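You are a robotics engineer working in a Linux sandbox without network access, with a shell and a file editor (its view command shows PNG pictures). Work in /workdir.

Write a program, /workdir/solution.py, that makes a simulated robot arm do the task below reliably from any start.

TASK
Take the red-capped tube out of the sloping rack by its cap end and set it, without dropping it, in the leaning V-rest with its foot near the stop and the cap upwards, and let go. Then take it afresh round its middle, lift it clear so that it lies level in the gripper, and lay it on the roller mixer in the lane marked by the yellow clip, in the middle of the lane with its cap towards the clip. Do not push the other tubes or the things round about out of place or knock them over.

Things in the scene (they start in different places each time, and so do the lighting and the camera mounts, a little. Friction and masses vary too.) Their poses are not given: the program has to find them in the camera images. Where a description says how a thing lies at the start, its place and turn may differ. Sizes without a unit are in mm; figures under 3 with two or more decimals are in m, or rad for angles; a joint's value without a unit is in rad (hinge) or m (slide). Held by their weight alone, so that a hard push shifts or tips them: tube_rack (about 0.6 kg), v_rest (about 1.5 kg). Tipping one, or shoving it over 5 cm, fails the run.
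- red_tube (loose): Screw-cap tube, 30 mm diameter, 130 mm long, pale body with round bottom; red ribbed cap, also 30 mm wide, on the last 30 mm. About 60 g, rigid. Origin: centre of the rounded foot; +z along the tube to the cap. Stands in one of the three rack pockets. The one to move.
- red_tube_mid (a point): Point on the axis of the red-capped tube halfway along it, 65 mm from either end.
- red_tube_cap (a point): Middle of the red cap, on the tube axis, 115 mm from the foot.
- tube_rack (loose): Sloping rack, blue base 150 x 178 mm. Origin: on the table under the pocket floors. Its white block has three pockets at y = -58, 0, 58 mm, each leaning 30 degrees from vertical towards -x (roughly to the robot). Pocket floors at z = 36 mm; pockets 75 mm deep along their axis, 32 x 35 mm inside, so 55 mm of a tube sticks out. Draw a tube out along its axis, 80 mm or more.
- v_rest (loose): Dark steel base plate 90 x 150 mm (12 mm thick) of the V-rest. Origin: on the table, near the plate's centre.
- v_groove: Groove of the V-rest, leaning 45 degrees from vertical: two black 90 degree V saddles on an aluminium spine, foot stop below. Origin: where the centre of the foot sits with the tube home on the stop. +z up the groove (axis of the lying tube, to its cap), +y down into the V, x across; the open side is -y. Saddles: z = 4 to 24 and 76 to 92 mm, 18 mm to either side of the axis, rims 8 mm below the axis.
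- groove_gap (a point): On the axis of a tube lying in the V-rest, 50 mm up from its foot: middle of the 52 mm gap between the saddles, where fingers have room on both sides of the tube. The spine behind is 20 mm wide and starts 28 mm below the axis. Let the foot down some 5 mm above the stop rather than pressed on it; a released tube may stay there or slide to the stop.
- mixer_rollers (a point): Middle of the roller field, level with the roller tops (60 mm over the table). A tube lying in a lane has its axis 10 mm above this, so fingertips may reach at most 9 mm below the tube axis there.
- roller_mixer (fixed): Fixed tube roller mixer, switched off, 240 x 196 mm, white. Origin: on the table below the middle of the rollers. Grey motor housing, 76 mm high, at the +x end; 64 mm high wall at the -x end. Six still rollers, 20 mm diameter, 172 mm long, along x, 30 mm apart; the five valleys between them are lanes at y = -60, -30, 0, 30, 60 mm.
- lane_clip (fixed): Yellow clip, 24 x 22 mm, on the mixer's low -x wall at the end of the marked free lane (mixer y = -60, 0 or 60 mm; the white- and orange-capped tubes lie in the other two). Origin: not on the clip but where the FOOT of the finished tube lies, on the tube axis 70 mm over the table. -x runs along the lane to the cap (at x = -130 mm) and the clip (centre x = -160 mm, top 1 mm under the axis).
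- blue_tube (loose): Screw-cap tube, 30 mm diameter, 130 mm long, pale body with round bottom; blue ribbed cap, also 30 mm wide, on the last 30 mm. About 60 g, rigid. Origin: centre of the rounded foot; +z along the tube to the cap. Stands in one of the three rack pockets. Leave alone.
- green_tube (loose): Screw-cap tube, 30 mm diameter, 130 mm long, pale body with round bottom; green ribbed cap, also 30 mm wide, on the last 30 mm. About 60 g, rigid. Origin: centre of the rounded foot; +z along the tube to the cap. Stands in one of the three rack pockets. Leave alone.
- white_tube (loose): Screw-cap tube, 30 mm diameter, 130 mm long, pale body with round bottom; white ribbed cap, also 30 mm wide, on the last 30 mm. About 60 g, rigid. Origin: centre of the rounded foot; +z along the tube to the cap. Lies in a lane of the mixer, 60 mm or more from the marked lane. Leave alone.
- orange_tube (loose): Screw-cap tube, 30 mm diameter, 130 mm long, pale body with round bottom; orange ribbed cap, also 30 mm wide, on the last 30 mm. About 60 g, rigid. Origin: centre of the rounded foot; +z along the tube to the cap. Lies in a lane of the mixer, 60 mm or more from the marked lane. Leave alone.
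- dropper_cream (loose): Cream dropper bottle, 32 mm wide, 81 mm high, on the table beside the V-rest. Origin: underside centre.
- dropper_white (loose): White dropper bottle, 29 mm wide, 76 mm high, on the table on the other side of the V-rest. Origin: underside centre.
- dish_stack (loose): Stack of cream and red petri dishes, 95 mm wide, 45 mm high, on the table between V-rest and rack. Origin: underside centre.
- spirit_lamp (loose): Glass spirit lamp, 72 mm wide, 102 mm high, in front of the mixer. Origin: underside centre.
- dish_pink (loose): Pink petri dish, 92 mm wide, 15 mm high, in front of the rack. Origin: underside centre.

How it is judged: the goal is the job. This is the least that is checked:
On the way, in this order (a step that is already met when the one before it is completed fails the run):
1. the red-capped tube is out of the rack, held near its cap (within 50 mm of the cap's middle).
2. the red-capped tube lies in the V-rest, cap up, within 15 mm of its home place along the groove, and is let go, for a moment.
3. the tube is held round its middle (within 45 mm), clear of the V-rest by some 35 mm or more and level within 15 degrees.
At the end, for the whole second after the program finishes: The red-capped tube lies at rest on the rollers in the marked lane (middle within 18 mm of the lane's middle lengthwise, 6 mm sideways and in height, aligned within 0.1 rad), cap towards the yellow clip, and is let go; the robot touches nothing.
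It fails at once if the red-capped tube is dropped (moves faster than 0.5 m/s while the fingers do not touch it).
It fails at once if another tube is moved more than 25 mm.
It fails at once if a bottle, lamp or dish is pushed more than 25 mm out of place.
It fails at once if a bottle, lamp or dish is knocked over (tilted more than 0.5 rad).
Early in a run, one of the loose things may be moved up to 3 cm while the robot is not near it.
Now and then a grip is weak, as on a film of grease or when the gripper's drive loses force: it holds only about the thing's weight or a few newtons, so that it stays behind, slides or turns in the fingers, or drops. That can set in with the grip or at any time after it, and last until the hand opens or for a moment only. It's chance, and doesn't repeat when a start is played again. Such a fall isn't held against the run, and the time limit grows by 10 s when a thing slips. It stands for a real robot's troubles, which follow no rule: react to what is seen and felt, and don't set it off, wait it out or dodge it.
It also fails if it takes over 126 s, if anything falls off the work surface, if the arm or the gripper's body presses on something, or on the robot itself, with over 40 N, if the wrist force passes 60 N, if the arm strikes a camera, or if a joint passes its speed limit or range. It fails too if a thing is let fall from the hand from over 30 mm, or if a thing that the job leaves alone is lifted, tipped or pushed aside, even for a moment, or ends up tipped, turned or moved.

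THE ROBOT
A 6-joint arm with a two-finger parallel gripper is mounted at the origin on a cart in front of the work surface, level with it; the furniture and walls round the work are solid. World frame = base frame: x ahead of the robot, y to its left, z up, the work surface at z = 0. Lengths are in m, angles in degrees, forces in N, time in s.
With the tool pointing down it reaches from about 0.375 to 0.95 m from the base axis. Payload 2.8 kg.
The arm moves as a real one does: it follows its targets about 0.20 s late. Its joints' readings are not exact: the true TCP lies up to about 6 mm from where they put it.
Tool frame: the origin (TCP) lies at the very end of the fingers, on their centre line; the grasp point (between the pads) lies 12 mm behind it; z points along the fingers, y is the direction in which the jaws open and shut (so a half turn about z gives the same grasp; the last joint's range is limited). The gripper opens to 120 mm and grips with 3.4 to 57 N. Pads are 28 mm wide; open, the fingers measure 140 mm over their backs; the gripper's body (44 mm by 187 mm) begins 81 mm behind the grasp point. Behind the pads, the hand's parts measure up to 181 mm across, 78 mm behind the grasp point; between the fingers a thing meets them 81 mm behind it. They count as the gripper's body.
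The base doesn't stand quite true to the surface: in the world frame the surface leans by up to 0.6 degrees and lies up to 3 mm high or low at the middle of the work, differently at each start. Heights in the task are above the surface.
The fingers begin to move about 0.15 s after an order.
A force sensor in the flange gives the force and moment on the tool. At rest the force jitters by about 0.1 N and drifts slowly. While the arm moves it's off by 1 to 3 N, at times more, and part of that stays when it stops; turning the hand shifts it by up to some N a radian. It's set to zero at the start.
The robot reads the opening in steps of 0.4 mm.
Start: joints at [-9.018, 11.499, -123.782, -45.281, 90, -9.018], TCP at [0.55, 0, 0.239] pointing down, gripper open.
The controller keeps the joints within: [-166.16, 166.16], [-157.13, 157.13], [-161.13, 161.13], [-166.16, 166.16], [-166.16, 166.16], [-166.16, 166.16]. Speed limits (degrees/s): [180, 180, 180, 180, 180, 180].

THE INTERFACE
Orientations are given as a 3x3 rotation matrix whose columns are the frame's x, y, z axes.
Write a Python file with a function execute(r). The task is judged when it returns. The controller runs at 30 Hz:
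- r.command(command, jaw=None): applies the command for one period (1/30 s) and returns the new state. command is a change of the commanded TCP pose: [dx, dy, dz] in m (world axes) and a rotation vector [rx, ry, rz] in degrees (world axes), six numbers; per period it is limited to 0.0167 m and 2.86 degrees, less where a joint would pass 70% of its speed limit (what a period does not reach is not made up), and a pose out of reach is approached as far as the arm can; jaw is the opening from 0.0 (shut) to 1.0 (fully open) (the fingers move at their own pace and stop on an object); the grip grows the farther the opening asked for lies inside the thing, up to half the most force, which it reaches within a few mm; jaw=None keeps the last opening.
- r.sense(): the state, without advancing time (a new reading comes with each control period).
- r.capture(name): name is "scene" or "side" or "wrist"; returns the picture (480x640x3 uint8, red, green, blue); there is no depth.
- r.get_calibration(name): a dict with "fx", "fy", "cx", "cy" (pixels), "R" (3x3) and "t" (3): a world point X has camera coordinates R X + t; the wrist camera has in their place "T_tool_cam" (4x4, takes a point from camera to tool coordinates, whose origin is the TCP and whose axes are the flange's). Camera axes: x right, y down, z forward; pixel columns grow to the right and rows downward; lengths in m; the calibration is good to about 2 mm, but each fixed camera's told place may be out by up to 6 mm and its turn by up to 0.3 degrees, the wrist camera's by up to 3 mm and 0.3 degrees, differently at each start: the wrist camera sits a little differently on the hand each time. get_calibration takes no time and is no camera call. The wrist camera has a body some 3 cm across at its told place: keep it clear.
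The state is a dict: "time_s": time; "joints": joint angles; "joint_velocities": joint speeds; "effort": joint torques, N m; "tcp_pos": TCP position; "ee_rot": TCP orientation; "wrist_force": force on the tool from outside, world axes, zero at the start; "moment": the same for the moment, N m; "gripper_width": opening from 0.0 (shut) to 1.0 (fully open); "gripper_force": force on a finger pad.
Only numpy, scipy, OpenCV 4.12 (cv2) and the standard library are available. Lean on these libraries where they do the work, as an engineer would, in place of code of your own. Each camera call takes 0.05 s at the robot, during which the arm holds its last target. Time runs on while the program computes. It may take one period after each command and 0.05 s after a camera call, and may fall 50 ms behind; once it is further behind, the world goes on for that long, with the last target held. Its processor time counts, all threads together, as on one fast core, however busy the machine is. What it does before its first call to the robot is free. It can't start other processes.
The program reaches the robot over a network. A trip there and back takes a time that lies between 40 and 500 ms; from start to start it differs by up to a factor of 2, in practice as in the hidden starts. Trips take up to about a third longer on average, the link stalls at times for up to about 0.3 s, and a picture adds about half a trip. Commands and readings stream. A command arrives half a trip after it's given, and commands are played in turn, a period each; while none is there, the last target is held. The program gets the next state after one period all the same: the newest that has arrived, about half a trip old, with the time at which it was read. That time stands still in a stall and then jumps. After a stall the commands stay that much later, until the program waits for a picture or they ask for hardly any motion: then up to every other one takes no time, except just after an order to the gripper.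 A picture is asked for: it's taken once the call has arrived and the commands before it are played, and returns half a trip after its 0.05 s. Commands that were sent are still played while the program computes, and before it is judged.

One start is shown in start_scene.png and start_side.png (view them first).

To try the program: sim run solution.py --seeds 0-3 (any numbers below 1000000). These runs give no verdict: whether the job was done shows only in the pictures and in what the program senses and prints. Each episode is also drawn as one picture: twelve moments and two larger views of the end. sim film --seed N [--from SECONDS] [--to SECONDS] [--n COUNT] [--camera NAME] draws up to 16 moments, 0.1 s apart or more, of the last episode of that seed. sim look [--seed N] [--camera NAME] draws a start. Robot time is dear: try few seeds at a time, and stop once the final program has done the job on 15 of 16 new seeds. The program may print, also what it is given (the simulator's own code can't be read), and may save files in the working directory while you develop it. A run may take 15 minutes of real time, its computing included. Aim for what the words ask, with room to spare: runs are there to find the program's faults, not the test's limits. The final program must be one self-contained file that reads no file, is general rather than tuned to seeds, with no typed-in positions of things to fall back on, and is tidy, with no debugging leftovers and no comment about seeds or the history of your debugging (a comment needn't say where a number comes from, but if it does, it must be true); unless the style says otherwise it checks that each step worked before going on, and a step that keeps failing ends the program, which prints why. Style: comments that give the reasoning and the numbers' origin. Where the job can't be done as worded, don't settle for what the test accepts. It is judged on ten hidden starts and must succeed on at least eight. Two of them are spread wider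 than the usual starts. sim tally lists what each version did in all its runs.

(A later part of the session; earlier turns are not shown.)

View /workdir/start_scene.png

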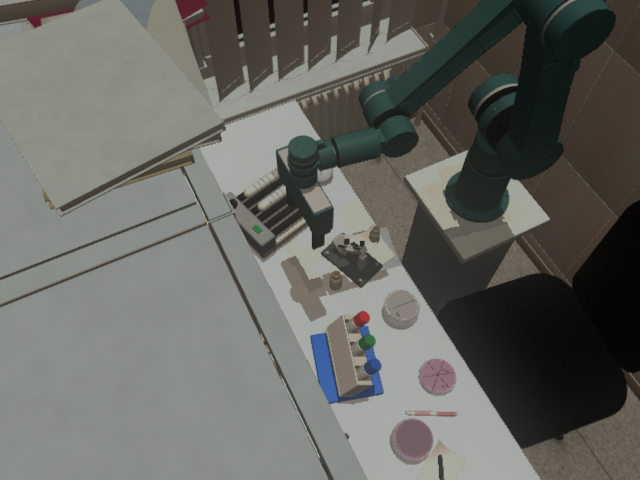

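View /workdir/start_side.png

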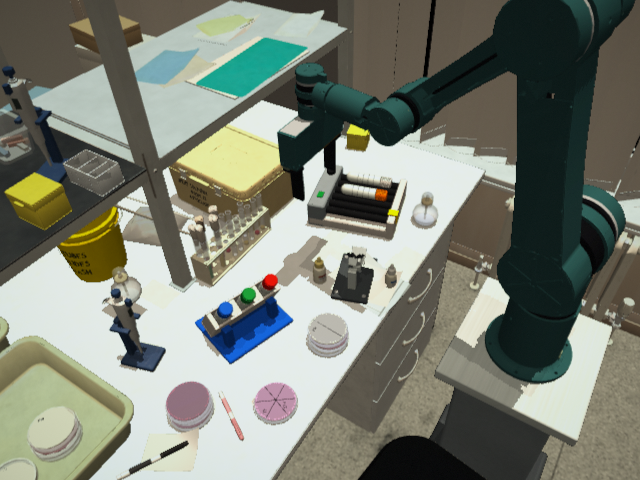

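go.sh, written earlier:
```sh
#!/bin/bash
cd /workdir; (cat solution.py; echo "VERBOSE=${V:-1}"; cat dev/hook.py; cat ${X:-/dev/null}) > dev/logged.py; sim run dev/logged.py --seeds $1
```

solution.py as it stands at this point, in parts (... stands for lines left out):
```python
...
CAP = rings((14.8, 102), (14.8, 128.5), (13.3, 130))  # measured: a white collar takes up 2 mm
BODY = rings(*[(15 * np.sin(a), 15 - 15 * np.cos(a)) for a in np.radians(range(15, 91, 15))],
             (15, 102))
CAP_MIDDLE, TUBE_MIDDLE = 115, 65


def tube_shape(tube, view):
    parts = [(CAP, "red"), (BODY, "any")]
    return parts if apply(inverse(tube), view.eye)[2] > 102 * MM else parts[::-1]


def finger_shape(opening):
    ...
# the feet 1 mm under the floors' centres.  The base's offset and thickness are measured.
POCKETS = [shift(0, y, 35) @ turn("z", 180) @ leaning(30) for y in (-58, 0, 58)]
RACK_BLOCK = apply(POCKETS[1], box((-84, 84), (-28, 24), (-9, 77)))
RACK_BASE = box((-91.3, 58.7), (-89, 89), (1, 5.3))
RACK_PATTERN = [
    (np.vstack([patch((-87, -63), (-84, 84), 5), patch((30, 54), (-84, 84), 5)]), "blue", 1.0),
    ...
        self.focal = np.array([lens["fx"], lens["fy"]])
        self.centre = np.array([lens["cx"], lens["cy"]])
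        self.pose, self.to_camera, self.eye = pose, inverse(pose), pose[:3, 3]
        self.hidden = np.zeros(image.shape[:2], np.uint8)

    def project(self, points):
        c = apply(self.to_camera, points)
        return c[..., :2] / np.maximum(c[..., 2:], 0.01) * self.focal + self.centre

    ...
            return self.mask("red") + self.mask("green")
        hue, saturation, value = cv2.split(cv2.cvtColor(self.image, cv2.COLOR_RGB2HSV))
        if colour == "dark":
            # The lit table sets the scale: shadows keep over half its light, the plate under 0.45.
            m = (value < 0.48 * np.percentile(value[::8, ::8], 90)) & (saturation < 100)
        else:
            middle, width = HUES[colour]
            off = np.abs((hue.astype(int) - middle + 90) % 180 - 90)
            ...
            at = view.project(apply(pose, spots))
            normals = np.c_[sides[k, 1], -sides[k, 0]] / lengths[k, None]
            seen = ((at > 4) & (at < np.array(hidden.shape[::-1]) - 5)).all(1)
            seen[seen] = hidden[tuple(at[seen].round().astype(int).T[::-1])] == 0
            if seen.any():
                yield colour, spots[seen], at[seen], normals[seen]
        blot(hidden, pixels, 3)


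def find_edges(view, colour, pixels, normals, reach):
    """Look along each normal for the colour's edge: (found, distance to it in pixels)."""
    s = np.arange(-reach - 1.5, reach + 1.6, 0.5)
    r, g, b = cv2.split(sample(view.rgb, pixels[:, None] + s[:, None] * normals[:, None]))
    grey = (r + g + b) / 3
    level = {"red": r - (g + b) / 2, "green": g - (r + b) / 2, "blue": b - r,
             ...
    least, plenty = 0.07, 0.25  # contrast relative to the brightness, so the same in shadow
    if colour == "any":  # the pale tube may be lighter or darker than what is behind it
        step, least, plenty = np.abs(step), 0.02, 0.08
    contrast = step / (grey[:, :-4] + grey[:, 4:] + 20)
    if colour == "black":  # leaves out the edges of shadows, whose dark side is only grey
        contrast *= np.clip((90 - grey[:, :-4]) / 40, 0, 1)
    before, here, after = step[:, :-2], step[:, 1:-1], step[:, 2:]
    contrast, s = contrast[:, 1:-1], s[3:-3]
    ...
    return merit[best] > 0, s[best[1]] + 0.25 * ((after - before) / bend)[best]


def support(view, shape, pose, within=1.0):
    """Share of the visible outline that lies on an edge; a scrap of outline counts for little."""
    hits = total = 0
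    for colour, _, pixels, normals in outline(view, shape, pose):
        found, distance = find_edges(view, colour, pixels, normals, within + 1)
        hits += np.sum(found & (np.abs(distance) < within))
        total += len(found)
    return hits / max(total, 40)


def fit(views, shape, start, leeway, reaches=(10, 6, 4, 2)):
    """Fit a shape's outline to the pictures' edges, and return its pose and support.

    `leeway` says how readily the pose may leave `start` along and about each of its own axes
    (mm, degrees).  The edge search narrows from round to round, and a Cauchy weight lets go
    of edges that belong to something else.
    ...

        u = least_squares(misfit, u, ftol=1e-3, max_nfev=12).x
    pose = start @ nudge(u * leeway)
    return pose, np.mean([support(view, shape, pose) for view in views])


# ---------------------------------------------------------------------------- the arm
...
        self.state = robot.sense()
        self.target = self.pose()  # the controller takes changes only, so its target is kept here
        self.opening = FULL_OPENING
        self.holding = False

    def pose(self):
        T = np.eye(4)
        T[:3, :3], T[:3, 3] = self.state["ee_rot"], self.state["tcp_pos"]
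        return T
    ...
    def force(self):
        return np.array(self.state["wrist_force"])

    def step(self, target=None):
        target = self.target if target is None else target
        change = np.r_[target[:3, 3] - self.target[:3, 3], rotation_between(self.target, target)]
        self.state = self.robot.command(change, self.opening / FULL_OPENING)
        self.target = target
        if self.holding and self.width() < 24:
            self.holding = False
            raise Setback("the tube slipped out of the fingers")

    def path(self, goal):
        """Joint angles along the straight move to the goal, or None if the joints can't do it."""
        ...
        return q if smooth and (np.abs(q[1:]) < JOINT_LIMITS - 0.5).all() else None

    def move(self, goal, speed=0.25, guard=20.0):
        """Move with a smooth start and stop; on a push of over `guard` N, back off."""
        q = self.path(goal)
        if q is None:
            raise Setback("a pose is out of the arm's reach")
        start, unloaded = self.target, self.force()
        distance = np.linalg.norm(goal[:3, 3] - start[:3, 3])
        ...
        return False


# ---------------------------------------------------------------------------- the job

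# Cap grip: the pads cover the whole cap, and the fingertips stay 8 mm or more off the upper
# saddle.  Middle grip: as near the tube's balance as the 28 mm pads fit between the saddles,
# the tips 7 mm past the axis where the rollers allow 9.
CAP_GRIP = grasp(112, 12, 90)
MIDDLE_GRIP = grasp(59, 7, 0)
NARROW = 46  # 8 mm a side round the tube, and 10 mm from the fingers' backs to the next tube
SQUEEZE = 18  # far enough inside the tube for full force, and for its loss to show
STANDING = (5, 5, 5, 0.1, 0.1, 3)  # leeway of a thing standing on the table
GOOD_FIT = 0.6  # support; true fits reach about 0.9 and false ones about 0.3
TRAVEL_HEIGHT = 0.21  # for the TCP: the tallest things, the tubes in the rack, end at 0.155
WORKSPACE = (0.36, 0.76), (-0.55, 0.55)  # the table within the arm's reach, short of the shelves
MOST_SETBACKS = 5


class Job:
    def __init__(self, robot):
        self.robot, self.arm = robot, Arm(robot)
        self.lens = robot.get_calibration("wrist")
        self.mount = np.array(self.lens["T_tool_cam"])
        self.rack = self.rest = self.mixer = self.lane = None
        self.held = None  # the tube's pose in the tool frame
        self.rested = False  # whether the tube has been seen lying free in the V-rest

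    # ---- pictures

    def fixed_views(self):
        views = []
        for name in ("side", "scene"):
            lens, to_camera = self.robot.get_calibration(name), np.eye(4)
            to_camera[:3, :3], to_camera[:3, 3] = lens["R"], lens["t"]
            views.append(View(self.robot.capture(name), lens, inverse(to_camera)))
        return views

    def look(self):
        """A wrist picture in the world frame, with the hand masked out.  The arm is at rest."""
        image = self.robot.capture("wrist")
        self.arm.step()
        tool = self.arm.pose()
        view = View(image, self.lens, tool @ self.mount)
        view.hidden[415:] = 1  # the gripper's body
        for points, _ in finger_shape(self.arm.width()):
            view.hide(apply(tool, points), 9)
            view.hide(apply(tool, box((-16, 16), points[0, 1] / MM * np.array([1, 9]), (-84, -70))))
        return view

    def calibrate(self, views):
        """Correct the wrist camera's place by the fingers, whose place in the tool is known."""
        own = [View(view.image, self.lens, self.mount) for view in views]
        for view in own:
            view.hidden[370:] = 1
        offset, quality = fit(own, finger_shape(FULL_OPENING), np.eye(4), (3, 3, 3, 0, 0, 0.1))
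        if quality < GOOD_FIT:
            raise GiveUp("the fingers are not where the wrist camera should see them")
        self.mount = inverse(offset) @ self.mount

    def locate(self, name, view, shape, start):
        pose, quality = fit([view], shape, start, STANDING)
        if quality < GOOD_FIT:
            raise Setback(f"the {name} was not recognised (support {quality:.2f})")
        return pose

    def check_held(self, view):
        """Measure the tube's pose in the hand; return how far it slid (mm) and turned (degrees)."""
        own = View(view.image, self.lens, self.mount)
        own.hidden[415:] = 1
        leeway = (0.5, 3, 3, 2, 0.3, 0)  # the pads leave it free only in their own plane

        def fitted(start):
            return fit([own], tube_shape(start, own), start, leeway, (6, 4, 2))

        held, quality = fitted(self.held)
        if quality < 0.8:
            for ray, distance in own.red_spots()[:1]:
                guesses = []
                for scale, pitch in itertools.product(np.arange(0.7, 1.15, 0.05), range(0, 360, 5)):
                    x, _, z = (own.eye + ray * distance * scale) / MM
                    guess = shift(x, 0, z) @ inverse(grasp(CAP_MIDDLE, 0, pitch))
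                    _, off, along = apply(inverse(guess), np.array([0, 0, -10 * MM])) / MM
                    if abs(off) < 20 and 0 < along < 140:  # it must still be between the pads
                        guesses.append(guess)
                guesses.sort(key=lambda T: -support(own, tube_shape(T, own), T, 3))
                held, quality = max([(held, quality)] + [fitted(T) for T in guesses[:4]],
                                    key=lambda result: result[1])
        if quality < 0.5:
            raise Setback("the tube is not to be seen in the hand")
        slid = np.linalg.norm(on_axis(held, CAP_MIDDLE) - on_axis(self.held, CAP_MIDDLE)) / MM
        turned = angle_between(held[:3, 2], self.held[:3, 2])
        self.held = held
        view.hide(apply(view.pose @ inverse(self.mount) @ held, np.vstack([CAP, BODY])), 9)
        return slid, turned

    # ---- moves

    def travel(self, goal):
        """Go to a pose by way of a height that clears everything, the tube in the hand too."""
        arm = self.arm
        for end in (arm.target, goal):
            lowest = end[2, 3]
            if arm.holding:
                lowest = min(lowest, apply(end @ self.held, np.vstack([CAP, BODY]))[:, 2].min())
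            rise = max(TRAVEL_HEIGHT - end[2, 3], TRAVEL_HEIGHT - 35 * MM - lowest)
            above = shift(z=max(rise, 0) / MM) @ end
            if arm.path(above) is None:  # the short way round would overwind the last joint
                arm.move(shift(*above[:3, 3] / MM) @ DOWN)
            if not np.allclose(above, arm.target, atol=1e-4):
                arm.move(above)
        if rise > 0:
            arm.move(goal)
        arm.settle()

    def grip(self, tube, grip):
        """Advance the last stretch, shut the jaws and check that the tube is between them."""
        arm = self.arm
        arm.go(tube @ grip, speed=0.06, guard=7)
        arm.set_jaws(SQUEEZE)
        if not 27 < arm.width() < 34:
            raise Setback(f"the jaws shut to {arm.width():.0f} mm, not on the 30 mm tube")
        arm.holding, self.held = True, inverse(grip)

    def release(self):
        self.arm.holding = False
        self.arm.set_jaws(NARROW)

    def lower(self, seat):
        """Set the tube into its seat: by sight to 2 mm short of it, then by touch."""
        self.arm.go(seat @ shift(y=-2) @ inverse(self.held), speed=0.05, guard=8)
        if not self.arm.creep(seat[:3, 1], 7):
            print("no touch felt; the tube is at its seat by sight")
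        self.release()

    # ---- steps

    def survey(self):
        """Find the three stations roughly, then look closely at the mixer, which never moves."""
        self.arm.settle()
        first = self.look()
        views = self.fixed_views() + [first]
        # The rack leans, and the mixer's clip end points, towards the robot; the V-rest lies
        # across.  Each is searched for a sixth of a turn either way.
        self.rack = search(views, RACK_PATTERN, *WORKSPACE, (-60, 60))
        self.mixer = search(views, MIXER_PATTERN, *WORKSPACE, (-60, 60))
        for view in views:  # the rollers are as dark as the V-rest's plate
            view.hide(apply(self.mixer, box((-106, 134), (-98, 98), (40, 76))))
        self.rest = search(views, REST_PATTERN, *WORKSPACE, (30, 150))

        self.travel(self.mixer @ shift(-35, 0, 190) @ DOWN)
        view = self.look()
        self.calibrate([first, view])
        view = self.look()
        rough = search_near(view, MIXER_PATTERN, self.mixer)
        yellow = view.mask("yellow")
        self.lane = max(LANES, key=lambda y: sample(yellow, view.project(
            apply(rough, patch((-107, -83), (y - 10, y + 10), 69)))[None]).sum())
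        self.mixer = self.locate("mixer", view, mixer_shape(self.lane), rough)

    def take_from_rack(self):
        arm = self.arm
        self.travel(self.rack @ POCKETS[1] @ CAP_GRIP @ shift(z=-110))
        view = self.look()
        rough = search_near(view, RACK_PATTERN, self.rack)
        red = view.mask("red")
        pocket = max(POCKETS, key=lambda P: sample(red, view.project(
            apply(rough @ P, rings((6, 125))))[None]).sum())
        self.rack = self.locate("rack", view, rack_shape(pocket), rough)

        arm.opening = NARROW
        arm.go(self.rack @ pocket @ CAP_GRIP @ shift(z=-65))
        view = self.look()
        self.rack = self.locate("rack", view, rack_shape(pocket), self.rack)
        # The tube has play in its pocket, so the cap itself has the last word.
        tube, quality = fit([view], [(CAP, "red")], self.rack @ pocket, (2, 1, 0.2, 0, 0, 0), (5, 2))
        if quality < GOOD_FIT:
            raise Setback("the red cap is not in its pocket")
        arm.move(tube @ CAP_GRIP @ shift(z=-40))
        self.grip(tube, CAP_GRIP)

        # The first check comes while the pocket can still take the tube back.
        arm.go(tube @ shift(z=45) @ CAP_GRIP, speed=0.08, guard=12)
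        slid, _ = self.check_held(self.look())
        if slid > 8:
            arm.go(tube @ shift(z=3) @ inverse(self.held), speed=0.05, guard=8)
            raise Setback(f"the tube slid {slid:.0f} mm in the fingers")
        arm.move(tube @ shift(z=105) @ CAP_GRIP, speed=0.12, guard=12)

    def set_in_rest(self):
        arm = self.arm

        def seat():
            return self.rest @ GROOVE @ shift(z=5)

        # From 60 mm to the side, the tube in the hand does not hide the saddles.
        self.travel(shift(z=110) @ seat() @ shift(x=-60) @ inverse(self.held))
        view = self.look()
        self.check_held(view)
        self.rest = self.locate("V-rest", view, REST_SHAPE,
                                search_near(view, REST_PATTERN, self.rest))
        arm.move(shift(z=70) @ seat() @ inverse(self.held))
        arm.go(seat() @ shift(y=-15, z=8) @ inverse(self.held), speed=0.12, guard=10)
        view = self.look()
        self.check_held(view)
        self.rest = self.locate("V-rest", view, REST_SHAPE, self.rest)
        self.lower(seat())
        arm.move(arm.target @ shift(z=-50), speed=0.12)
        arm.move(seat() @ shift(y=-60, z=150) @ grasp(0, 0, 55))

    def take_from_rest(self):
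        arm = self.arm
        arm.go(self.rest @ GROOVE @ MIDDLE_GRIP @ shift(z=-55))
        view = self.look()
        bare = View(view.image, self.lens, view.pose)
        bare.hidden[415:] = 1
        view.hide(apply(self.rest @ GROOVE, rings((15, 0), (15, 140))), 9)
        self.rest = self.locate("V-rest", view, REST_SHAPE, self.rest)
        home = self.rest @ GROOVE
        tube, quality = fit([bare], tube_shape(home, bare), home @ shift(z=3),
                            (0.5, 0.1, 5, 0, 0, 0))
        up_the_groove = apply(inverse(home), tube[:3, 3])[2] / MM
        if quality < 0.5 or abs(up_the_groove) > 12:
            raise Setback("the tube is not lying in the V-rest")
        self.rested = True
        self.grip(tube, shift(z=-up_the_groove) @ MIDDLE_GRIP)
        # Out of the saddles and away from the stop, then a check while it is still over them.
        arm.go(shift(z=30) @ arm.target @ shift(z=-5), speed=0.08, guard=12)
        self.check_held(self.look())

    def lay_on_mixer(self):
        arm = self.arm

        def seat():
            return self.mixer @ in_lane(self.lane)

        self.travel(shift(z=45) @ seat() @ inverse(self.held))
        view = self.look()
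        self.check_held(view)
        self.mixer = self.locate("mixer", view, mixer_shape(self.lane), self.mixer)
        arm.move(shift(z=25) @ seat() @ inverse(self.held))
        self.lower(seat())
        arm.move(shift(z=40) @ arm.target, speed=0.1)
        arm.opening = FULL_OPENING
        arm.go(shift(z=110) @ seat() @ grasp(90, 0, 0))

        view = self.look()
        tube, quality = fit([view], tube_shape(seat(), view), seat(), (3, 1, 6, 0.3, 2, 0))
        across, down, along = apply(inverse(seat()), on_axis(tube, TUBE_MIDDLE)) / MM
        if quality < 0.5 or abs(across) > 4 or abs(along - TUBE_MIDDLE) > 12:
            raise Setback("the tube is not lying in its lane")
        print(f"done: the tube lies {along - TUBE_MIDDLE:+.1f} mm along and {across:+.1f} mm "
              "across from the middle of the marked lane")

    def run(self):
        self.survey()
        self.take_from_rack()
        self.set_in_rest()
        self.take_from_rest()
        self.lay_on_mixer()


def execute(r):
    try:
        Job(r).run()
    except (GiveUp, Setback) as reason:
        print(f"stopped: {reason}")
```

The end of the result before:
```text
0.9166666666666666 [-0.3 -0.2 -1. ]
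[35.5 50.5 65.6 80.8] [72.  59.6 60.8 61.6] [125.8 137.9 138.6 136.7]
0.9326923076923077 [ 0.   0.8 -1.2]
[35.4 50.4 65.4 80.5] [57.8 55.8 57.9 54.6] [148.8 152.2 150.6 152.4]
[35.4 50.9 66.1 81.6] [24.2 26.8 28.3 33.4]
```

```bash
cd /workdir; python3 - <<'E'
s=open('solution.py').read()
def rep(a,b):
    global s
    assert s.count(a)==1,(s.count(a),a)
    s=s.replace(a,b)
rep('''CAP_MIDDLE, TUBE_MIDDLE = 115, 65


def tube_shape(tube, view):
    parts = [(CAP, "red"), (BODY, "any")]
    return parts if apply(inverse(tube), view.eye)[2] > 102 * MM else parts[::-1]
''','''GRADUATIONS = [(rings((15, z)), "line") for z in (35.5, 50.5, 65.5, 80.5)]  # measured
TUBE = np.vstack([CAP, BODY])
CAP_MIDDLE, TUBE_MIDDLE = 115, 65


def tube_shape(tube, view):
    cap, body = [(CAP, "red")], GRADUATIONS + [(BODY, "any")]
    return cap + body if apply(inverse(tube), view.eye)[2] > 102 * MM else body + cap
''')
rep('''RACK_BASE = box''','''POCKET_ROOF = apply(POCKETS[1], box((-84, 84), (-28, -19), (-9, 77)))
RACK_BASE = box''')
rep('''        self.hidden = np.zeros(image.shape[:2], np.uint8)

''','''        self.hidden = np.zeros(image.shape[:2], np.uint8)
        self.white = np.percentile(image[::8, ::8].max(2), 90)  # the lit table

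''')
rep('''            # The lit table sets the scale: shadows keep over half its light, the plate under 0.45.
            m = (value < 0.48 * np.percentile(value[::8, ::8], 90)) & (saturation < 100)
''','''            # Shadows keep over half the table's light; the plate and the rollers have less.
            m = (value < 0.48 * self.white) & (saturation < 100)
''')
rep('''            seen[seen] = hidden[tuple(at[seen].round().astype(int).T[::-1])] == 0
            if seen.any():
                yield colour, spots[seen], at[seen], normals[seen]
        blot(hidden, pixels, 3)
''','''            seen[seen] = hidden[tuple(at[seen].round().astype(int).T[::-1])] == 0
            if colour == "line":  # a ring drawn round the tube shows only on the near side
                towards = apply(inverse(pose), view.eye) - spots
                facing = (towards * spots)[:, :2].sum(1) / np.linalg.norm(towards, axis=1)
                seen &= facing > 0.2 * 15 * MM
            if seen.any():
                yield colour, spots[seen], at[seen], normals[seen]
        if colour != "line":
            blot(hidden, pixels, 3)
''')
rep('''    contrast = step / (grey''','''    if colour == "line":  # darker than on both sides of it
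        step, least, plenty = (grey[:, :-4] + grey[:, 4:]) / 2 - grey[:, 2:-2], 0.012, 0.04
    contrast = step / (grey''')
rep('''np.clip((90 - grey[:, :-4]) / 40, 0, 1)''','''np.clip((0.6 - grey[:, :-4] / view.white) / 0.2, 0, 1)''')
rep('''def support(view, shape, pose, within=1.0):
    """Share of the visible outline that lies on an edge; a scrap of outline counts for little."""
    hits = total = 0
    for colour, _, pixels, normals in outline(view, shape, pose):
        found, distance = find_edges(view, colour, pixels, normals, within + 1)
        hits += np.sum(found & (np.abs(distance) < within))
        total += len(found)
    return hits / max(total, 40)
''','''def tally(views, shape, pose, within=1.0):
    """How many points of the visible outline lie on an edge, and how many there are."""
    hits = total = 0
    for view in views:
        for colour, _, pixels, normals in outline(view, shape, pose):
            found, distance = find_edges(view, colour, pixels, normals, within + 1)
            hits += np.sum(found & (np.abs(distance) < within))
            total += len(found)
    return hits, total
''')
rep('''    """Fit a shape's outline to the pictures' edges, and return its pose and support.

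''','''    """Fit a shape's outline to the pictures' edges; return its pose and its support, which is
    the share of the outline that then lies on an edge.

''')
rep('''    return pose, np.mean([support(view, shape, pose) for view in views])
''','''    hits, total = tally(views, shape, pose)
    return pose, hits / max(total, 60)  # a mere scrap of outline proves nothing


def fit_tube(views, guesses, leeway):
    """Fit the tube from the likeliest guesses, and return the best pose with its support.

    Poses are compared by hits less misses, not by support: the cap alone looks the same both
    ways round, so a pose that puts the body out of sight would have full support.
    """
    def evidence(tube, within=1.0):
        hits, total = tally(views, tube_shape(tube, views[0]), tube, within)
        return hits - (total - hits) / 2

    likeliest = sorted(guesses, key=lambda tube: -evidence(tube, 3))[:8]
    return max((fit(views, tube_shape(tube, views[0]), tube, leeway, (6, 4, 3, 2))
                for tube in likeliest), key=lambda result: evidence(result[0]))
''')
rep('''        self.holding = False

    def pose''','''        self.holding = False
        self.faltered = False  # set when the grip's force falls away, if only for a moment

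    def pose''')
rep('''    def step(self, target=None):
        target = self.target if target is None else target
''','''    def firm(self):
        return self.state["gripper_force"] > 20  # a sound grip reads 28.5 N

    def step(self, target=None):
        target, was_firm = self.target if target is None else target, self.firm()
''')
rep('''        self.target = target
        if self.holding''','''        self.target = target
        self.faltered |= was_firm and not self.firm()
        if self.holding''')
i=s.index('# ---------------------------------------------------------------------------- the job')
s=s[:i]+'''# ---------------------------------------------------------------------------- the job

# Cap grip: at 60 degrees to the tube the hand stands upright at the rack and nearly so at the
# V-rest, and the camera sees past the tube.  The pads cover the cap with 25 mm to spare for a
# slide.  Middle grip: as near the tube's balance as the 28 mm pads fit between the saddles, the
# tips 7 mm past the axis where the rollers allow 9.
CAP_GRIP = grasp(108, 12, 60)
MIDDLE_GRIP = grasp(59, 7, 0)
# Grips for a fallen tube, best first, as arguments of grasp().  All keep the fingertips off the
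# table and the saddles; the last two suit a tube that leans on something.
CAP_END_GRIPS = [(108, 7, 0), (108, 6, 25), (108, 3, 45)]
MIDDLE_GRIPS = [(59, 7, 0), (72, 7, 0), (45, 7, 0), (88, 7, 0)]
OTHER_GRIPS = [(55, 6, 25), (55, 3, 45), (30, 7, 0), (108, 12, 60), (108, 12, 90)]

NARROW = 46  # 8 mm a side round the tube, and 10 mm from the fingers' backs to the next tube
SQUEEZE = 18  # far enough inside the tube for full force, and for its loss to show
STANDING = (5, 5, 5, 0.1, 0.1, 3)  # leeway of a thing standing on the table
GOOD_FIT = 0.6  # support; true fits reach about 0.9 and false ones about 0.3
OVER_ALL = 0.180  # the tallest things, the tubes in the rack, end at 0.155
OVER_REST = 0.135  # away from the rack it is the V-rest, at 0.115
WORKSPACE = (0.36, 0.76), (-0.55, 0.55)  # the table within the arm's reach, short of the shelves
MOST_SETBACKS = 6


def hand_points():
    """Points over the open fingers, the gripper's underside and the camera, in the tool frame."""
    return np.vstack([box((-14, 0, 14), (-33, -23, 23, 33), range(-90, 1, 10)),
                      box((-22, 0, 22), np.linspace(-94, 94, 13), (-90, -120)),
                      box((57, 97), (-15, 25), (-143,))])


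def clearance(points, frame, corners):
    """Least distance (m) from the points to a box given by its corners in its own frame."""
    local = apply(inverse(frame), points)
    outside = np.maximum(corners.min(0) - local, local - corners.max(0))
    return (np.linalg.norm(np.maximum(outside, 0), axis=1) + np.minimum(outside.max(1), 0)).min()


class Job:
    def __init__(self, robot):
        self.robot, self.arm = robot, Arm(robot)
        self.lens = robot.get_calibration("wrist")
        self.mount = np.array(self.lens["T_tool_cam"])
        self.rack = self.rest = self.mixer = self.lane = None
        self.taken = None  # the grip as it was taken: the tool's pose in the tube's frame
        self.held = None  # the tube's pose in the tool frame, as last measured
        self.rested = False  # whether the tube has been seen lying free in the V-rest

    # ---- pictures

    def fixed_views(self):
        views = []
        for name in ("side", "scene"):
            lens, to_camera = self.robot.get_calibration(name), np.eye(4)
            to_camera[:3, :3], to_camera[:3, 3] = lens["R"], lens["t"]
            views.append(View(self.robot.capture(name), lens, inverse(to_camera)))
        return views

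    def wrist_view(self, image, tool, fingers=True):
        """A wrist picture with the gripper's body masked out, and the fingers unless told not."""
        view = View(image, self.lens, tool @ self.mount)
        view.hidden[415:] = 1
        for points, _ in finger_shape(self.arm.width()) if fingers else []:
            carrier = box((-16, 16), points[0, 1] / MM + np.sign(points[0, 1]) * np.array([0, 90]),
                          (-84, -70))
            view.hide(apply(tool, points), 9)
            view.hide(apply(tool, carrier))
        return view

    def look(self):
        """Take a wrist picture.  The arm must be at rest."""
        image = self.robot.capture("wrist")
        self.arm.step()
        self.tool = self.arm.pose()
        return self.wrist_view(image, self.tool)

    def calibrate(self, views):
        """Correct the wrist camera's place by the fingers, whose place in the tool is known."""
        own = [View(view.image, self.lens, self.mount) for view in views]
        for view in own:
            view.hidden[370:] = 1
        offset, quality = fit(own, finger_shape(FULL_OPENING), np.eye(4), (3, 3, 3, 0, 0, 0.1))
        if quality < GOOD_FIT:
            raise GiveUp("the fingers are not where the wrist camera should see them")
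        self.mount = inverse(offset) @ self.mount

    def locate(self, name, view, shape, start):
        pose, quality = fit([view], shape, start, STANDING)
        if quality < GOOD_FIT:
            raise Setback(f"the {name} was not recognised (support {quality:.2f})")
        return pose

    def look_holding(self, screen=None):
        """Take a wrist picture, measure the tube's pose in the hand and mask the tube out.

        `screen` is a solid that may hide part of the tube.  The fingers can't: the camera lies
        between the planes of the pads.
        """
        self.arm.faltered = False
        view = self.look()
        own = self.wrist_view(view.image, np.eye(4), fingers=False)
        if screen is not None:
            own.hide(apply(inverse(self.tool), screen))
        leeway = (0.5, 3, 3, 3, 0.3, 0)  # the pads leave it free only in their own plane
        held, quality = fit_tube([own], [self.held], leeway)
        if quality < 0.75:  # it has moved: try every turn, with the cap on the ray to its picture
            guesses = [held]
            for ray, distance in own.red_spots()[:1]:
                for scale, angle in itertools.product(np.arange(0.7, 1.15, 0.04), range(-90, 91, 4)):
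                    guess = inverse(self.taken) @ turn("x", angle)
                    guess[:3, 3] += (own.eye + ray * distance * scale) * [1, 0, 1] \\
                        - on_axis(guess, CAP_MIDDLE)
                    _, off, along = apply(inverse(guess), np.array([0, 0, -12 * MM])) / MM
                    if abs(off) < 18 and 0 < along < 145:  # it must still be between the pads
                        guesses.append(guess)
            held, quality = fit_tube([own], guesses, leeway)
        if quality < 0.5:
            raise Setback("the tube was not recognised in the hand")
        self.held = held
        view.hide(apply(self.tool @ held, TUBE), 9)
        return view

    def droop(self):
        """Degrees by which the tube has turned in the hand; positive is foot down."""
        _, y, z = (self.taken @ self.held)[:3, 2]
        return np.degrees(np.arctan2(-y, z))

    def grip_is_sound(self):
        slid = np.linalg.norm(apply(self.taken @ self.held, np.array([0, 0, 85 * MM]))
                              - [0, 0, 85 * MM])
        return self.arm.firm() and slid < 8 * MM and abs(self.droop()) < 8

    # ---- moves

    def travel(self, goal, height=OVER_ALL):
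        """Go to a pose with the fingers, and the tube if they hold it, kept above `height`."""
        arm = self.arm
        for end in (arm.target, goal):
            lowest = end[2, 3]
            if arm.holding:
                lowest = min(lowest, apply(end @ self.held, TUBE)[:, 2].min())
            above = shift(z=max(height - lowest, 0) / MM) @ end
            if arm.path(above) is None and reachable(above):
                # The short way round would overwind the last joint, so go round by its middle.
                arm.move(shift(*blend(arm.target, above, 0.5)[:3, 3] / MM + [30, 0, 30]) @ DOWN)
            arm.move(above)
        arm.go(goal)

    def grip(self, tube, grip):
        """Advance the last stretch, shut the jaws and check that they have the tube firmly."""
        arm = self.arm
        arm.go(tube @ grip, speed=0.06, guard=7)
        arm.set_jaws(SQUEEZE)
        if not 27 < arm.width() < 34:
            raise Setback(f"the jaws shut to {arm.width():.0f} mm, not on the 30 mm tube")
        if not arm.firm():
            raise Setback("the grip is weak")
        arm.holding, self.taken, self.held = True, grip, inverse(grip)

    def release(self):
        """Open the jaws a little and draw the fingers straight back."""
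        arm = self.arm
        arm.holding = False
        arm.set_jaws(max(NARROW, arm.width()))
        arm.move(arm.target @ shift(z=-45), speed=0.12)

    def poised(self, seat, share=1.0):
        """Tube pose with its low end in the seat and `share` of its droop still to be undone."""
        pivot = shift(z=15) if self.droop() > 0 else shift(y=15, z=130)
        return seat @ pivot @ turn("x", share * self.droop()) @ inverse(pivot)

    def over(self, seat, height):
        """Tool pose, turned as for the grip that was taken, `height` mm above the seat."""
        return shift(z=height) @ self.poised(seat) @ inverse(self.held)

    def set_down(self, seat):
        """Set the tube into its seat, by sight to 2 mm short of it and then by touch, and let go.

        A tube that has turned in the hand goes in low end first and is then swung down about
        that end.  This works whether the grip has firmed up again or still lets it dangle.  The
        hand follows the swing for 30 degrees at most; for the rest the tube turns in the pads.
        """
        arm, droop = self.arm, self.droop()
        near = seat @ shift(y=-2)
        pads = shift(z=apply(inverse(self.held), np.array([0, 0, -10 * MM]))[2] / MM)

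        def tool(share, follow):
            held = self.held @ pads @ turn("x", (share - 1) * (droop - follow)) @ inverse(pads)
            return self.poised(near, share) @ inverse(held)

        options = [np.clip(droop, -most, most) for most in (30, 20, 10, 0)]
        follow = next((angle for angle in options if reachable(tool(0, angle))), 0)
        shares = np.linspace(1, 0, 2 + int(abs(droop) / 15)) if abs(droop) > 3 else [0]
        for share in shares:
            arm.move(tool(share, follow), speed=0.05, guard=12)
        arm.settle()
        if arm.faltered:
            raise Setback("the grip faltered, so the tube may have moved in it")
        if not arm.creep(seat[:3, 1], 7):
            raise Setback("no support was felt under the tube")
        self.release()

    # ---- steps

    def survey(self):
        """Find the three stations roughly, then look closely at the mixer, which never moves."""
        self.arm.settle()
        first = self.look()
        views = self.fixed_views() + [first]
        # The rack leans, and the mixer's clip end points, towards the robot; the V-rest lies
        # across.  Each is searched for a sixth of a turn either way.
        self.rack = search(views, RACK_PATTERN, *WORKSPACE, (-60, 60))
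        self.mixer = search(views, MIXER_PATTERN, *WORKSPACE, (-60, 60))
        for view in views:  # the rollers are as dark as the V-rest's plate
            view.hide(apply(self.mixer, box((-106, 134), (-98, 98), (40, 76))))
        self.rest = search(views, REST_PATTERN, *WORKSPACE, (30, 150))

        self.travel(self.mixer @ shift(-35, 0, 190) @ DOWN)
        view = self.look()
        self.calibrate([first, view])
        view = self.wrist_view(view.image, self.tool)
        rough = search_near(view, MIXER_PATTERN, self.mixer)
        yellow = view.mask("yellow")
        self.lane = max(LANES, key=lambda y: sample(yellow, view.project(
            apply(rough, patch((-107, -83), (y - 10, y + 10), 69)))[None]).sum())
        self.mixer = self.locate("mixer", view, mixer_shape(self.lane), rough)

    def take_from_rack(self):
        arm = self.arm
        arm.opening = FULL_OPENING
        self.travel(self.rack @ POCKETS[1] @ CAP_GRIP @ shift(x=-25, z=-100))
        view = self.look()
        rough = search_near(view, RACK_PATTERN, self.rack)
        red = view.mask("red")
        pocket = max(POCKETS, key=lambda P: sample(red, view.project(
            apply(rough @ P, rings((6, 120))))[None]).sum())
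        self.rack = self.locate("rack", view, rack_shape(pocket), rough)

        arm.opening = NARROW
        arm.go(self.rack @ pocket @ CAP_GRIP @ shift(x=-20, z=-55))
        view = self.look()
        self.rack = self.locate("rack", view, rack_shape(pocket), self.rack)
        # The tube has play in its pocket, so the cap itself has the last word.
        tube, quality = fit([view], [(CAP, "red")], self.rack @ pocket, (2, 1, 0.2, 0, 0, 0), (5, 2))
        if quality < GOOD_FIT:
            raise Setback("the red cap is not in its pocket")
        arm.move(tube @ CAP_GRIP @ shift(z=-45))
        self.grip(tube, CAP_GRIP)

        # The grip is checked while the pocket can still take the tube back.
        try:
            arm.go(tube @ shift(z=45) @ CAP_GRIP, speed=0.08, guard=12)
            self.look_holding(apply(self.rack, POCKET_ROOF))
            if not self.grip_is_sound():
                raise Setback("the tube does not sit firmly in the fingers")
        except Setback:
            if arm.holding:
                drawn = apply(inverse(tube), (arm.target @ self.held)[:3, 3])[2] / MM
                arm.go(shift(*tube[:3, 2] * min(2 - drawn, 0)) @ arm.target, speed=0.05, guard=8)
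                self.release()
            raise
        arm.move(tube @ shift(z=110) @ CAP_GRIP, speed=0.12, guard=12)

    def rest_seat(self):
        return self.rest @ GROOVE @ shift(z=5)

    def set_in_rest(self):
        # The first look is from clear above the V-rest, in case it has been moved, and from
        # aside, so that the tube in the hand does not hide the saddles.
        aside = shift(*self.rest[:3, :3] @ [45, -55, 0])
        self.travel(aside @ self.over(self.rest_seat(), 90))
        view = self.look_holding()
        self.rest = self.locate("V-rest", view, REST_SHAPE,
                                search_near(view, REST_PATTERN, self.rest))
        self.arm.move(self.over(self.rest_seat(), 80))
        self.arm.go(self.over(self.rest_seat(), 25), speed=0.12, guard=10)
        self.rest = self.locate("V-rest", self.look_holding(), REST_SHAPE, self.rest)
        self.set_down(self.rest_seat())

    def take_from_rest(self):
        arm = self.arm
        ready = self.rest @ GROOVE @ MIDDLE_GRIP @ shift(z=-55)
        if np.linalg.norm(ready[:3, 3] - arm.target[:3, 3]) < 0.13 and arm.path(ready) is not None:
            # Straight from setting it down: swing round the tube, 30 mm clear of it.
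            arm.move(self.rest @ GROOVE @ shift(y=-55, z=115) @ blend(
                inverse(self.rest @ GROOVE) @ arm.target, MIDDLE_GRIP, 0.3) * np.eye(4)[3]
                + 0)
        arm.opening = NARROW
        self.travel(ready, 0)
        view = self.look()
        bare = self.wrist_view(view.image, self.tool)
        view.hide(apply(self.rest @ GROOVE, rings((15, 0), (15, 140))), 9)
        self.rest = self.locate("V-rest", view, REST_SHAPE, self.rest)
        home = self.rest @ GROOVE
        tube, quality = fit_tube([bare], [home @ shift(z=z) for z in (0, 5, 10)],
                                 (0.5, 0.1, 5, 0, 0, 0))
        up_the_groove = apply(inverse(home), tube[:3, 3])[2] / MM
        if quality < GOOD_FIT or abs(up_the_groove) > 12:
            raise Setback("the tube is not lying at home in the V-rest")
        self.rested = True
        self.grip(tube, shift(z=-up_the_groove) @ MIDDLE_GRIP)

        # Straight up is out of the saddles and away from the stop.  The grip is checked there.
        arm.go(shift(z=30) @ arm.target, speed=0.08, guard=12)
        self.look_holding()
        if not self.grip_is_sound():
            self.set_down(self.rest_seat())
            raise Setback("the tube does not sit firmly in the fingers")

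    def lane_seat(self):
        return self.mixer @ in_lane(self.lane)

    def lay_on_mixer(self):
        arm = self.arm
        beyond_rack = (arm.target[:3, 3] - self.rack[:3, 3]) @ (self.mixer - self.rack)[:3, 3] \\
            > 0.2 * np.linalg.norm((self.mixer - self.rack)[:3, 3])
        self.travel(self.over(self.lane_seat(), 40), OVER_REST if beyond_rack else OVER_ALL)
        self.mixer = self.locate("mixer", self.look_holding(), mixer_shape(self.lane), self.mixer)
        arm.move(self.over(self.lane_seat(), 25))
        self.set_down(self.lane_seat())

        seat = self.lane_seat()
        arm.opening = FULL_OPENING
        arm.go(shift(z=110) @ seat @ grasp(90, 0, 0))
        tube, quality = fit_tube([self.look()], [seat @ shift(z=z) for z in range(-20, 21, 5)],
                                 (3, 1, 5, 0.3, 2, 0))
        across, _, along = apply(inverse(seat), on_axis(tube, TUBE_MIDDLE)) / MM - [0, 0, TUBE_MIDDLE]
        if quality < GOOD_FIT or abs(across) > 4 or abs(along) > 10:
            raise Setback("the tube is not lying in the middle of its lane")
        print(f"done: the tube lies {along:+.1f} mm along and {across:+.1f} mm across "
              "from the middle of the marked lane")

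    # ---- after a setback

    def look_down_at(self, point, aside=0):
        """A picture with the point clear of the fingers, from within reach and off the shelves."""
        self.arm.opening = FULL_OPENING
        x = np.clip(point[0] / MM - 35, 420, 620)
        self.travel(shift(x, point[1] / MM + aside, 215) @ DOWN)
        return self.look()

    def cap_sightings(self):
        """Yield rough places of the red cap, trying the pictures that cost least time first."""
        def places(view):
            for ray, distance in view.red_spots():
                # The patch's size tells the distance only roughly; the cap can't be under the
                # table or above the rack's tubes.
                nearest, farthest = (np.array([0.14, 0.015]) - view.eye[2]) / min(ray[2], -0.01)
                place = view.eye + ray * np.clip(distance, nearest, farthest)
                if 0.7 * nearest < distance < 1.7 * farthest and 0.3 < place[0] < 0.8 \\
                        and abs(place[1]) < 0.7:
                    yield place

        yield from places(self.look_down_at(self.arm.target[:3, 3]))
        for view in self.fixed_views():
            yield from places(view)
        for station in (self.rack, self.rest, self.mixer):
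            yield from places(self.look_down_at(station[:3, 3]))

    def find_tube(self):
        """Find the tube wherever it is, and return the step that takes it from there."""
        for place in self.cap_sightings():
            for station, seats, take in ((self.rack, POCKETS, self.take_from_rack),
                                         (self.rest, [GROOVE], self.take_from_rest)):
                for seat in seats:
                    if np.linalg.norm(on_axis(station @ seat, CAP_MIDDLE) - place) < 0.03 \\
                            and take not in self.refused:
                        return take
            tube = self.measure_loose(place)
            if tube is not None:
                return lambda: self.take_loose(tube)
        raise Setback("the tube was not found")

    def measure_loose(self, place):
        """The pose of a tube lying anyhow near the place, from two pictures; None if not there."""
        views = [self.look_down_at(place, aside) for aside in (-40, 40)]
        caps = []
        for (a, _), (b, _) in itertools.product(*(view.red_spots()[:3] for view in views)):
            s, t = np.linalg.lstsq(np.c_[a, -b], views[1].eye - views[0].eye, rcond=None)[0]
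            ends = views[0].eye + s * a, views[1].eye + t * b
            if np.linalg.norm(ends[0] - ends[1]) < 8 * MM and 0 < ends[0][2] < 0.17:
                caps.append(np.mean(ends, 0))
        if not caps:
            return None
        guesses = [shift(*caps[0] / MM) @ turn("z", yaw) @ leaning(lean) @ shift(z=-CAP_MIDDLE)
                   for yaw in range(0, 360, 5) for lean in (90, 80, 100, 68, 112, 55, 125, 40, 25)]
        guesses = [tube for tube in guesses if on_axis(tube, 15)[2] > 0]
        guesses.sort(key=lambda tube: -tally(views[:1], GRADUATIONS, tube, 4)[0])
        tube, quality = fit_tube(views, guesses[:100], (5, 5, 5, 8, 8, 0))
        return tube if quality > 0.5 else None

    def take_loose(self, tube):
        """Pick up a fallen tube with the best grip that leaves the hand room."""
        arm = self.arm

        def levelled(tube):
            x, y, z = tube[:3, 2]
            return (shift(*tube[:3, 3] / MM) @ turn("z", np.degrees(np.arctan2(y, x)))
                    @ leaning(np.degrees(np.arccos(z))))

        solids = [(self.rack, RACK_BASE), (self.rack @ POCKETS[1], box((-84, 84), (-28, 24), (-35, 77))),
                  (self.rack @ POCKETS[1], box((-73, 73), (-15, 15), (77, 130))),
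                  (self.rest, box((-75, 75), (-45, 45), (0, 12))),
                  (self.rest, box((-55, 50), (-10, 10), (0, 45))),
                  (self.rest @ GROOVE, box((-18, 18), (10, 40), (-8, 94))),
                  (self.rest @ GROOVE, box((-18, 18), (-14, 40), (-8, 0))),
                  (self.mixer, box((-106, 134), (-98, 98), (0, 58))),
                  (self.mixer, box((86, 134), (-98, 98), (0, 90)))]
        solids += [(self.mixer, box((-70, 70), (y - 15, y + 15), (58, 85)))
                   for y in LANES if y != self.lane]

        def room(grip):
            tool = tube @ grip
            if not reachable(tool, tool @ shift(z=-60), shift(z=120) @ tool) or tool[2, 2] > -0.6:
                return -1
            points = np.vstack([apply(tool @ shift(z=-back), hand_points()) for back in (0, 30, 60)])
            return min(clearance(points, *solid) for solid in solids)

        tube = levelled(tube)
        first, second = (MIDDLE_GRIPS, CAP_END_GRIPS) if self.rested else (CAP_END_GRIPS, MIDDLE_GRIPS)
        grips = [grasp(*g) @ turn("z", flip) for flip in (0, 180) for g in first + second + OTHER_GRIPS]
        grip = max(grips, key=lambda g: min(room(g), 4 * MM))  # the first of those with 4 mm
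        if room(grip) < -2 * MM:
            raise GiveUp("the tube has fallen where the hand can't get at it")

        arm.opening = NARROW
        self.travel(tube @ grip @ shift(z=-60))
        view = self.look()
        # It may have rolled on meanwhile.  One picture tells its height badly, so that is kept.
        tube, quality = fit_tube([view], [tube @ shift(x=x) for x in range(-20, 21, 4)],
                                 (5, 0.5, 5, 0.3, 3, 0))
        if quality < 0.5:
            raise Setback("the tube is no longer where it was found")
        tube = levelled(tube)
        arm.move(tube @ grip @ shift(z=-35))
        self.grip(tube, grip)
        arm.move(arm.target @ shift(z=-40), speed=0.08, guard=12)

    def fit_for_mixer(self):
        """Whether the tube has been in the V-rest and is now held square on round its middle."""
        return (self.rested and abs(self.taken[2, 3] / MM - TUBE_MIDDLE) < 25
                and self.taken[1, 2] > 0.99 and reachable(self.lane_seat() @ self.taken))

    def run(self):
        self.survey()
        take, setbacks = self.take_from_rack, 0
        self.refused = []
        while True:
            try:
                if not self.arm.holding:
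                    if take is None:
                        self.release()
                        take = self.find_tube()
                    take()
                if self.fit_for_mixer():
                    self.lay_on_mixer()
                    return
                self.set_in_rest()
                take = self.take_from_rest
            except Setback as reason:
                print(f"setback at {self.arm.state['time_s']:.0f} s: {reason}")
                take, setbacks = None, setbacks + 1
                if setbacks > MOST_SETBACKS:
                    raise GiveUp("too many setbacks") from reason


def execute(r):
    try:
        Job(r).run()
    except (GiveUp, Setback) as reason:
        print(f"stopped: {reason}")
'''
rep('''        ready = self.rest @ GROOVE @ MIDDLE_GRIP @ shift(z=-55)
        if np.linalg.norm(ready[:3, 3] - arm.target[:3, 3]) < 0.13 and arm.path(ready) is not None:
            # Straight from setting it down: swing round the tube, 30 mm clear of it.
            arm.move(self.rest @ GROOVE @ shift(y=-55, z=115) @ blend(
                inverse(self.rest @ GROOVE) @ arm.target, MIDDLE_GRIP, 0.3) * np.eye(4)[3]
                + 0)
        arm.opening = NARROW
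        self.travel(ready, 0)
''','''        arm.opening = NARROW
        self.travel(self.rest @ GROOVE @ MIDDLE_GRIP @ shift(z=-55))
''')
rep('''        """Move with a smooth start and stop; on a push of over `guard` N, back off."""
''','''        """Move with a smooth start and stop; on a push of over `guard` N, back off."""
        if np.allclose(goal, self.target, atol=1e-4):
            return
''')
open('solution.py','w').write(s)
E
python3 -c "import solution"; dev/go.sh 0-1
```

```text
seed 0: ran (46.88 s, 0.57 s of it while the program computed)
  peaks (forces smoothed over 0.04 s; joint_speed as a share of its limit): {'wrist_N': 11.68, 'joint_speed': 0.34}
  printed:
        4.1 fit n=2 q=0.94 at [-0.4 -0.2 -3.8] d [-0.4 -0.2 -3.8] [ 0.   0.  -0.1] cpu 0.07
        4.1 fit n=12 q=0.97 at [ 525.5 -249.1   -5.1] d [-0.6 -1.  -5.1] [ 0.1  0.  -0.2] cpu 0.06
        8.6 fit n=8 q=0.98 at [613.9 273.2  -4.1] d [ 1.3 -2.5 -4.1] [ 0.1 -0.  -1.3] cpu 0.05
       10.4 fit n=8 q=0.95 at [613.6 273.8  -3.1] d [-0.5  0.4  1.1] [ 0.1 -0.1 -0.1] cpu 0.03
       10.4 fit n=1 q=0.85 at [583.2 224.2  31.7] d [-0.1  0.1 -0. ] [-0. -0.  0.] cpu 0.01
       15.0 fit n=6 q=0.88 at [51.4  0.3 81.2] d [-0.3  2.1  1.6] [1.2 0.2 0. ] cpu 0.04
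       19.6 fit n=6 q=0.89 at [51.1  0.2 81.8] d [ 0.1  0.5 -0.4] [ 0.1 -0.   0. ] cpu 0.06
       19.6 fit n=11 q=0.96 at [483.9 -30.2  -3.9] d [ 1.8 -5.9 -3.9] [ 0.  -0.  -5.1] cpu 0.08
       22.0 fit n=6 q=0.95 at [51.3  0.4 81.7] d [-0.2 -0.2 -0.1] [-0.1  0.1 -0. ] cpu 0.06
       22.0 fit n=11 q=0.93 at [483.2 -29.5  -2.5] d [0.7 0.9 1.4] [ 0.   0.  -0.1] cpu 0.06
       24.8 creep True made 2.4
       29.8 fit n=11 q=0.97 at [483.8 -24.7  -2.1] d [ 4.8 -0.2  0.4] [ 0.  -0.1 -0.3] cpu 0.07
       29.8 fit n=6 q=0.90 at [479.5 -74.9  52.7] d [ 0.5 -0.   0.8] [ 0. -0.  0.] cpu 0.05
       29.8 fit n=6 q=0.90 at [479.5 -74.9  52.7] d [ 0.5 -0.  -4.2] [ 0. -0.  0.] cpu 0.06
       29.8 fit n=6 q=0.48 at [480.2 -67.6  60.1] d [ 0.5 -0.   1.2] [ 0. -0.  0.] cpu 0.06
       34.4 fit n=6 q=0.89 at [59.3 -0.1 -7.9] d [ 0.1 -0.9 -1. ] [ 0.8 -0.   0. ] cpu 0.06
       39.0 fit n=6 q=0.91 at [59.1 -0.  -7.6] d [-0.1  0.3  0.1] [ 0.4  0.  -0. ] cpu 0.06
       39.0 fit n=12 q=0.99 at [ 525.7 -249.    -3.9] d [0.2 0.  1.2] [ 0.1 -0.  -0.2] cpu 0.07
       42.2 creep True made 3.0
       45.4 fit n=6 q=0.93 at [ 597.4 -302.    64.7] d [ 0.4  1.3 -1.2] [-0.1 -0.2  0. ] cpu 0.04
       45.4 fit n=6 q=0.66 at [ 612.5 -300.6   65.4] d [ 0.3  0.5 -1.3] [-0.  -0.2 -0. ] cpu 0.04
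       45.4 fit n=6 q=0.66 at [ 582.7 -303.6   65.6] d [ 0.3  0.4 -1.3] [ 0.  -0.2 -0. ] cpu 0.04
       45.4 fit n=6 q=0.93 at [ 597.4 -302.    64.7] d [0.4 1.2 3.8] [-0.1 -0.2 -0. ] cpu 0.05
       45.4 fit n=6 q=0.57 at [ 603.5 -301.4   65. ] d [0.4 0.9 2.7] [-0.  -0.2  0. ] cpu 0.05
       45.4 fit n=6 q=0.52 at [ 574.3 -304.4   65.7] d [0.3 0.3 2. ] [ 0.  -0.2  0. ] cpu 0.05
       45.4 fit n=6 q=0.55 at [ 588.7 -302.8   65.4] d [0.5 0.6 2.5] [-0.  -0.4  0. ] cpu 0.06
       45.4 fit n=6 q=0.67 at [ 612.5 -300.7   65.6] d [0.3 0.4 3.7] [-0.  -0.1  0. ] cpu 0.04
    done: the tube lies -1.2 mm along and +0.1 mm across from the middle of the marked lane
      key 417260
seed 1: ran (86.13 s, 0.53 s of it while the program computed)
  peaks (forces smoothed over 0.04 s; joint_speed as a share of its limit): {'wrist_N': 10.11, 'joint_speed': 0.35}
  printed:
        5.8 fit n=2 q=0.95 at [ 0.  -3.1 -3.3] d [ 0.  -3.1 -3.3] [ 0.   0.  -0.1] cpu 0.06
        5.8 fit n=12 q=0.94 at [ 523.7 -213.2   -6.3] d [ 1.9 -1.  -6.3] [-0.   0.1 -1.6] cpu 0.05
       11.1 fit n=8 q=0.95 at [573.8 237.2  -9.5] d [ 4.   0.6 -9.5] [-0.   0.1  1.1] cpu 0.02
       14.2 fit n=8 q=0.91 at [573.8 237.2  -8.1] d [-0.  -0.   1.4] [-0.   0.1 -0. ] cpu 0.04
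       14.2 fit n=1 q=0.77 at [574.2 237.3  27. ] d [ 0.  -0.3  0. ] [0. 0. 0.] cpu 0.02
    setback at 20 s: the tube slipped out of the fingers
       27.4 fit n=8 q=0.88 at [574.  235.5  -8. ] d [ 2.2 -0.1 -8. ] [ 0.  -0.   0.1] cpu 0.05
       30.5 fit n=8 q=0.88 at [573.9 235.6  -7.1] d [-0.   0.1  0.9] [ 0.1  0.  -0. ] cpu 0.06
       30.5 fit n=1 q=0.80 at [574.  235.5  28. ] d [-0.1 -0.   0. ] [ 0.  0. -0.] cpu 0.02
       38.4 fit n=6 q=0.87 at [52.4 -1.  84.8] d [ 1.  3. -2.] [ 0.  -0.4 -0. ] cpu 0.04
       45.1 fit n=6 q=0.89 at [52.7 -1.3 84.2] d [ 0.3 -0.5  0.3] [-0.2 -0.2 -0. ] cpu 0.04
       45.1 fit n=11 q=0.96 at [498.6  30.3  -5.2] d [-1.7 -0.6 -5.2] [ 0.1  0.  -1.1] cpu 0.05
       49.0 fit n=6 q=0.93 at [52.8 -1.2 84.2] d [-0.1 -0.   0. ] [-0.  0. -0.] cpu 0.05
       49.0 fit n=11 q=0.99 at [497.6  30.2  -5.4] d [-0.1  1.  -0.2] [ 0.  -0.   0.2] cpu 0.04
       54.4 creep True made 5.1
       60.8 fit n=11 q=0.89 at [497.5  35.3  -4.8] d [5.1 0.2 0.7] [ 0.  -0.  -0.1] cpu 0.06
       60.8 fit n=6 q=0.67 at [498.5 -14.5  50.6] d [ 1.8 -0.   1.5] [ 0. -0. -0.] cpu 0.04
       60.8 fit n=6 q=0.67 at [498.5 -14.5  50.6] d [ 1.8  0.  -3.5] [ 0. -0. -0.] cpu 0.05
       60.8 fit n=6 q=0.38 at [498.3  -8.8  56.3] d [ 1.5 -0.  -0.4] [ 0. -0. -0.] cpu 0.04
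       68.4 fit n=6 q=0.88 at [60.7 -0.5 -7.4] d [ 0.5 -0.4 -3.3] [-0.1 -0.3  0. ] cpu 0.07
       74.1 fit n=6 q=0.90 at [60.9 -0.1 -7.6] d [-0.3 -0.3 -0.1] [-0.1  0.3 -0. ] cpu 0.07
       74.1 fit n=12 q=0.96 at [ 524.  -212.7   -6.1] d [0.2 0.5 0.2] [-0.   0.  -0.3] cpu 0.09
       79.7 creep True made 5.2
       84.4 fit n=6 q=0.96 at [ 582.  -281.1   63. ] d [ 0.2  0.8 -1.6] [ 0.  -0.2 -0. ] cpu 0.08
       84.4 fit n=6 q=0.65 at [ 567.2 -279.1   63.4] d [ 0.1  0.4 -1.7] [-0.  -0.2 -0. ] cpu 0.09
       84.4 fit n=6 q=0.62 at [ 596.9 -283.1   63.2] d [ 0.2  0.5 -1.7] [-0.1 -0.2  0. ] cpu 0.08
       84.4 fit n=6 q=0.96 at [ 582.  -281.1   63. ] d [0.2 0.8 3.4] [ 0.  -0.2 -0. ] cpu 0.09
       84.4 fit n=6 q=0.53 at [ 576.6 -280.4   63.3] d [ 0.1  0.5 -1.2] [-0.  -0.2  0. ] cpu 0.10
       84.4 fit n=6 q=0.55 at [ 585.  -281.5   62.9] d [0.2 0.9 5.4] [-0.1 -0.2  0. ] cpu 0.11
       84.4 fit n=6 q=0.65 at [ 567.2 -279.1   63.4] d [0.2 0.4 3.3] [-0.  -0.3 -0. ] cpu 0.09
       84.4 fit n=6 q=0.50 at [ 563.  -278.6   63.3] d [ 0.1  0.6 -2.5] [-0.  -0.2 -0. ] cpu 0.09
    done: the tube lies -1.6 mm along and -0.0 mm across from the middle of the marked lane
      key 458609
seed 0 drawn, picture: /workdir/pics/film_6_0.png
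seed 1 drawn, picture: /workdir/pics/film_6_1.png
2 run
```

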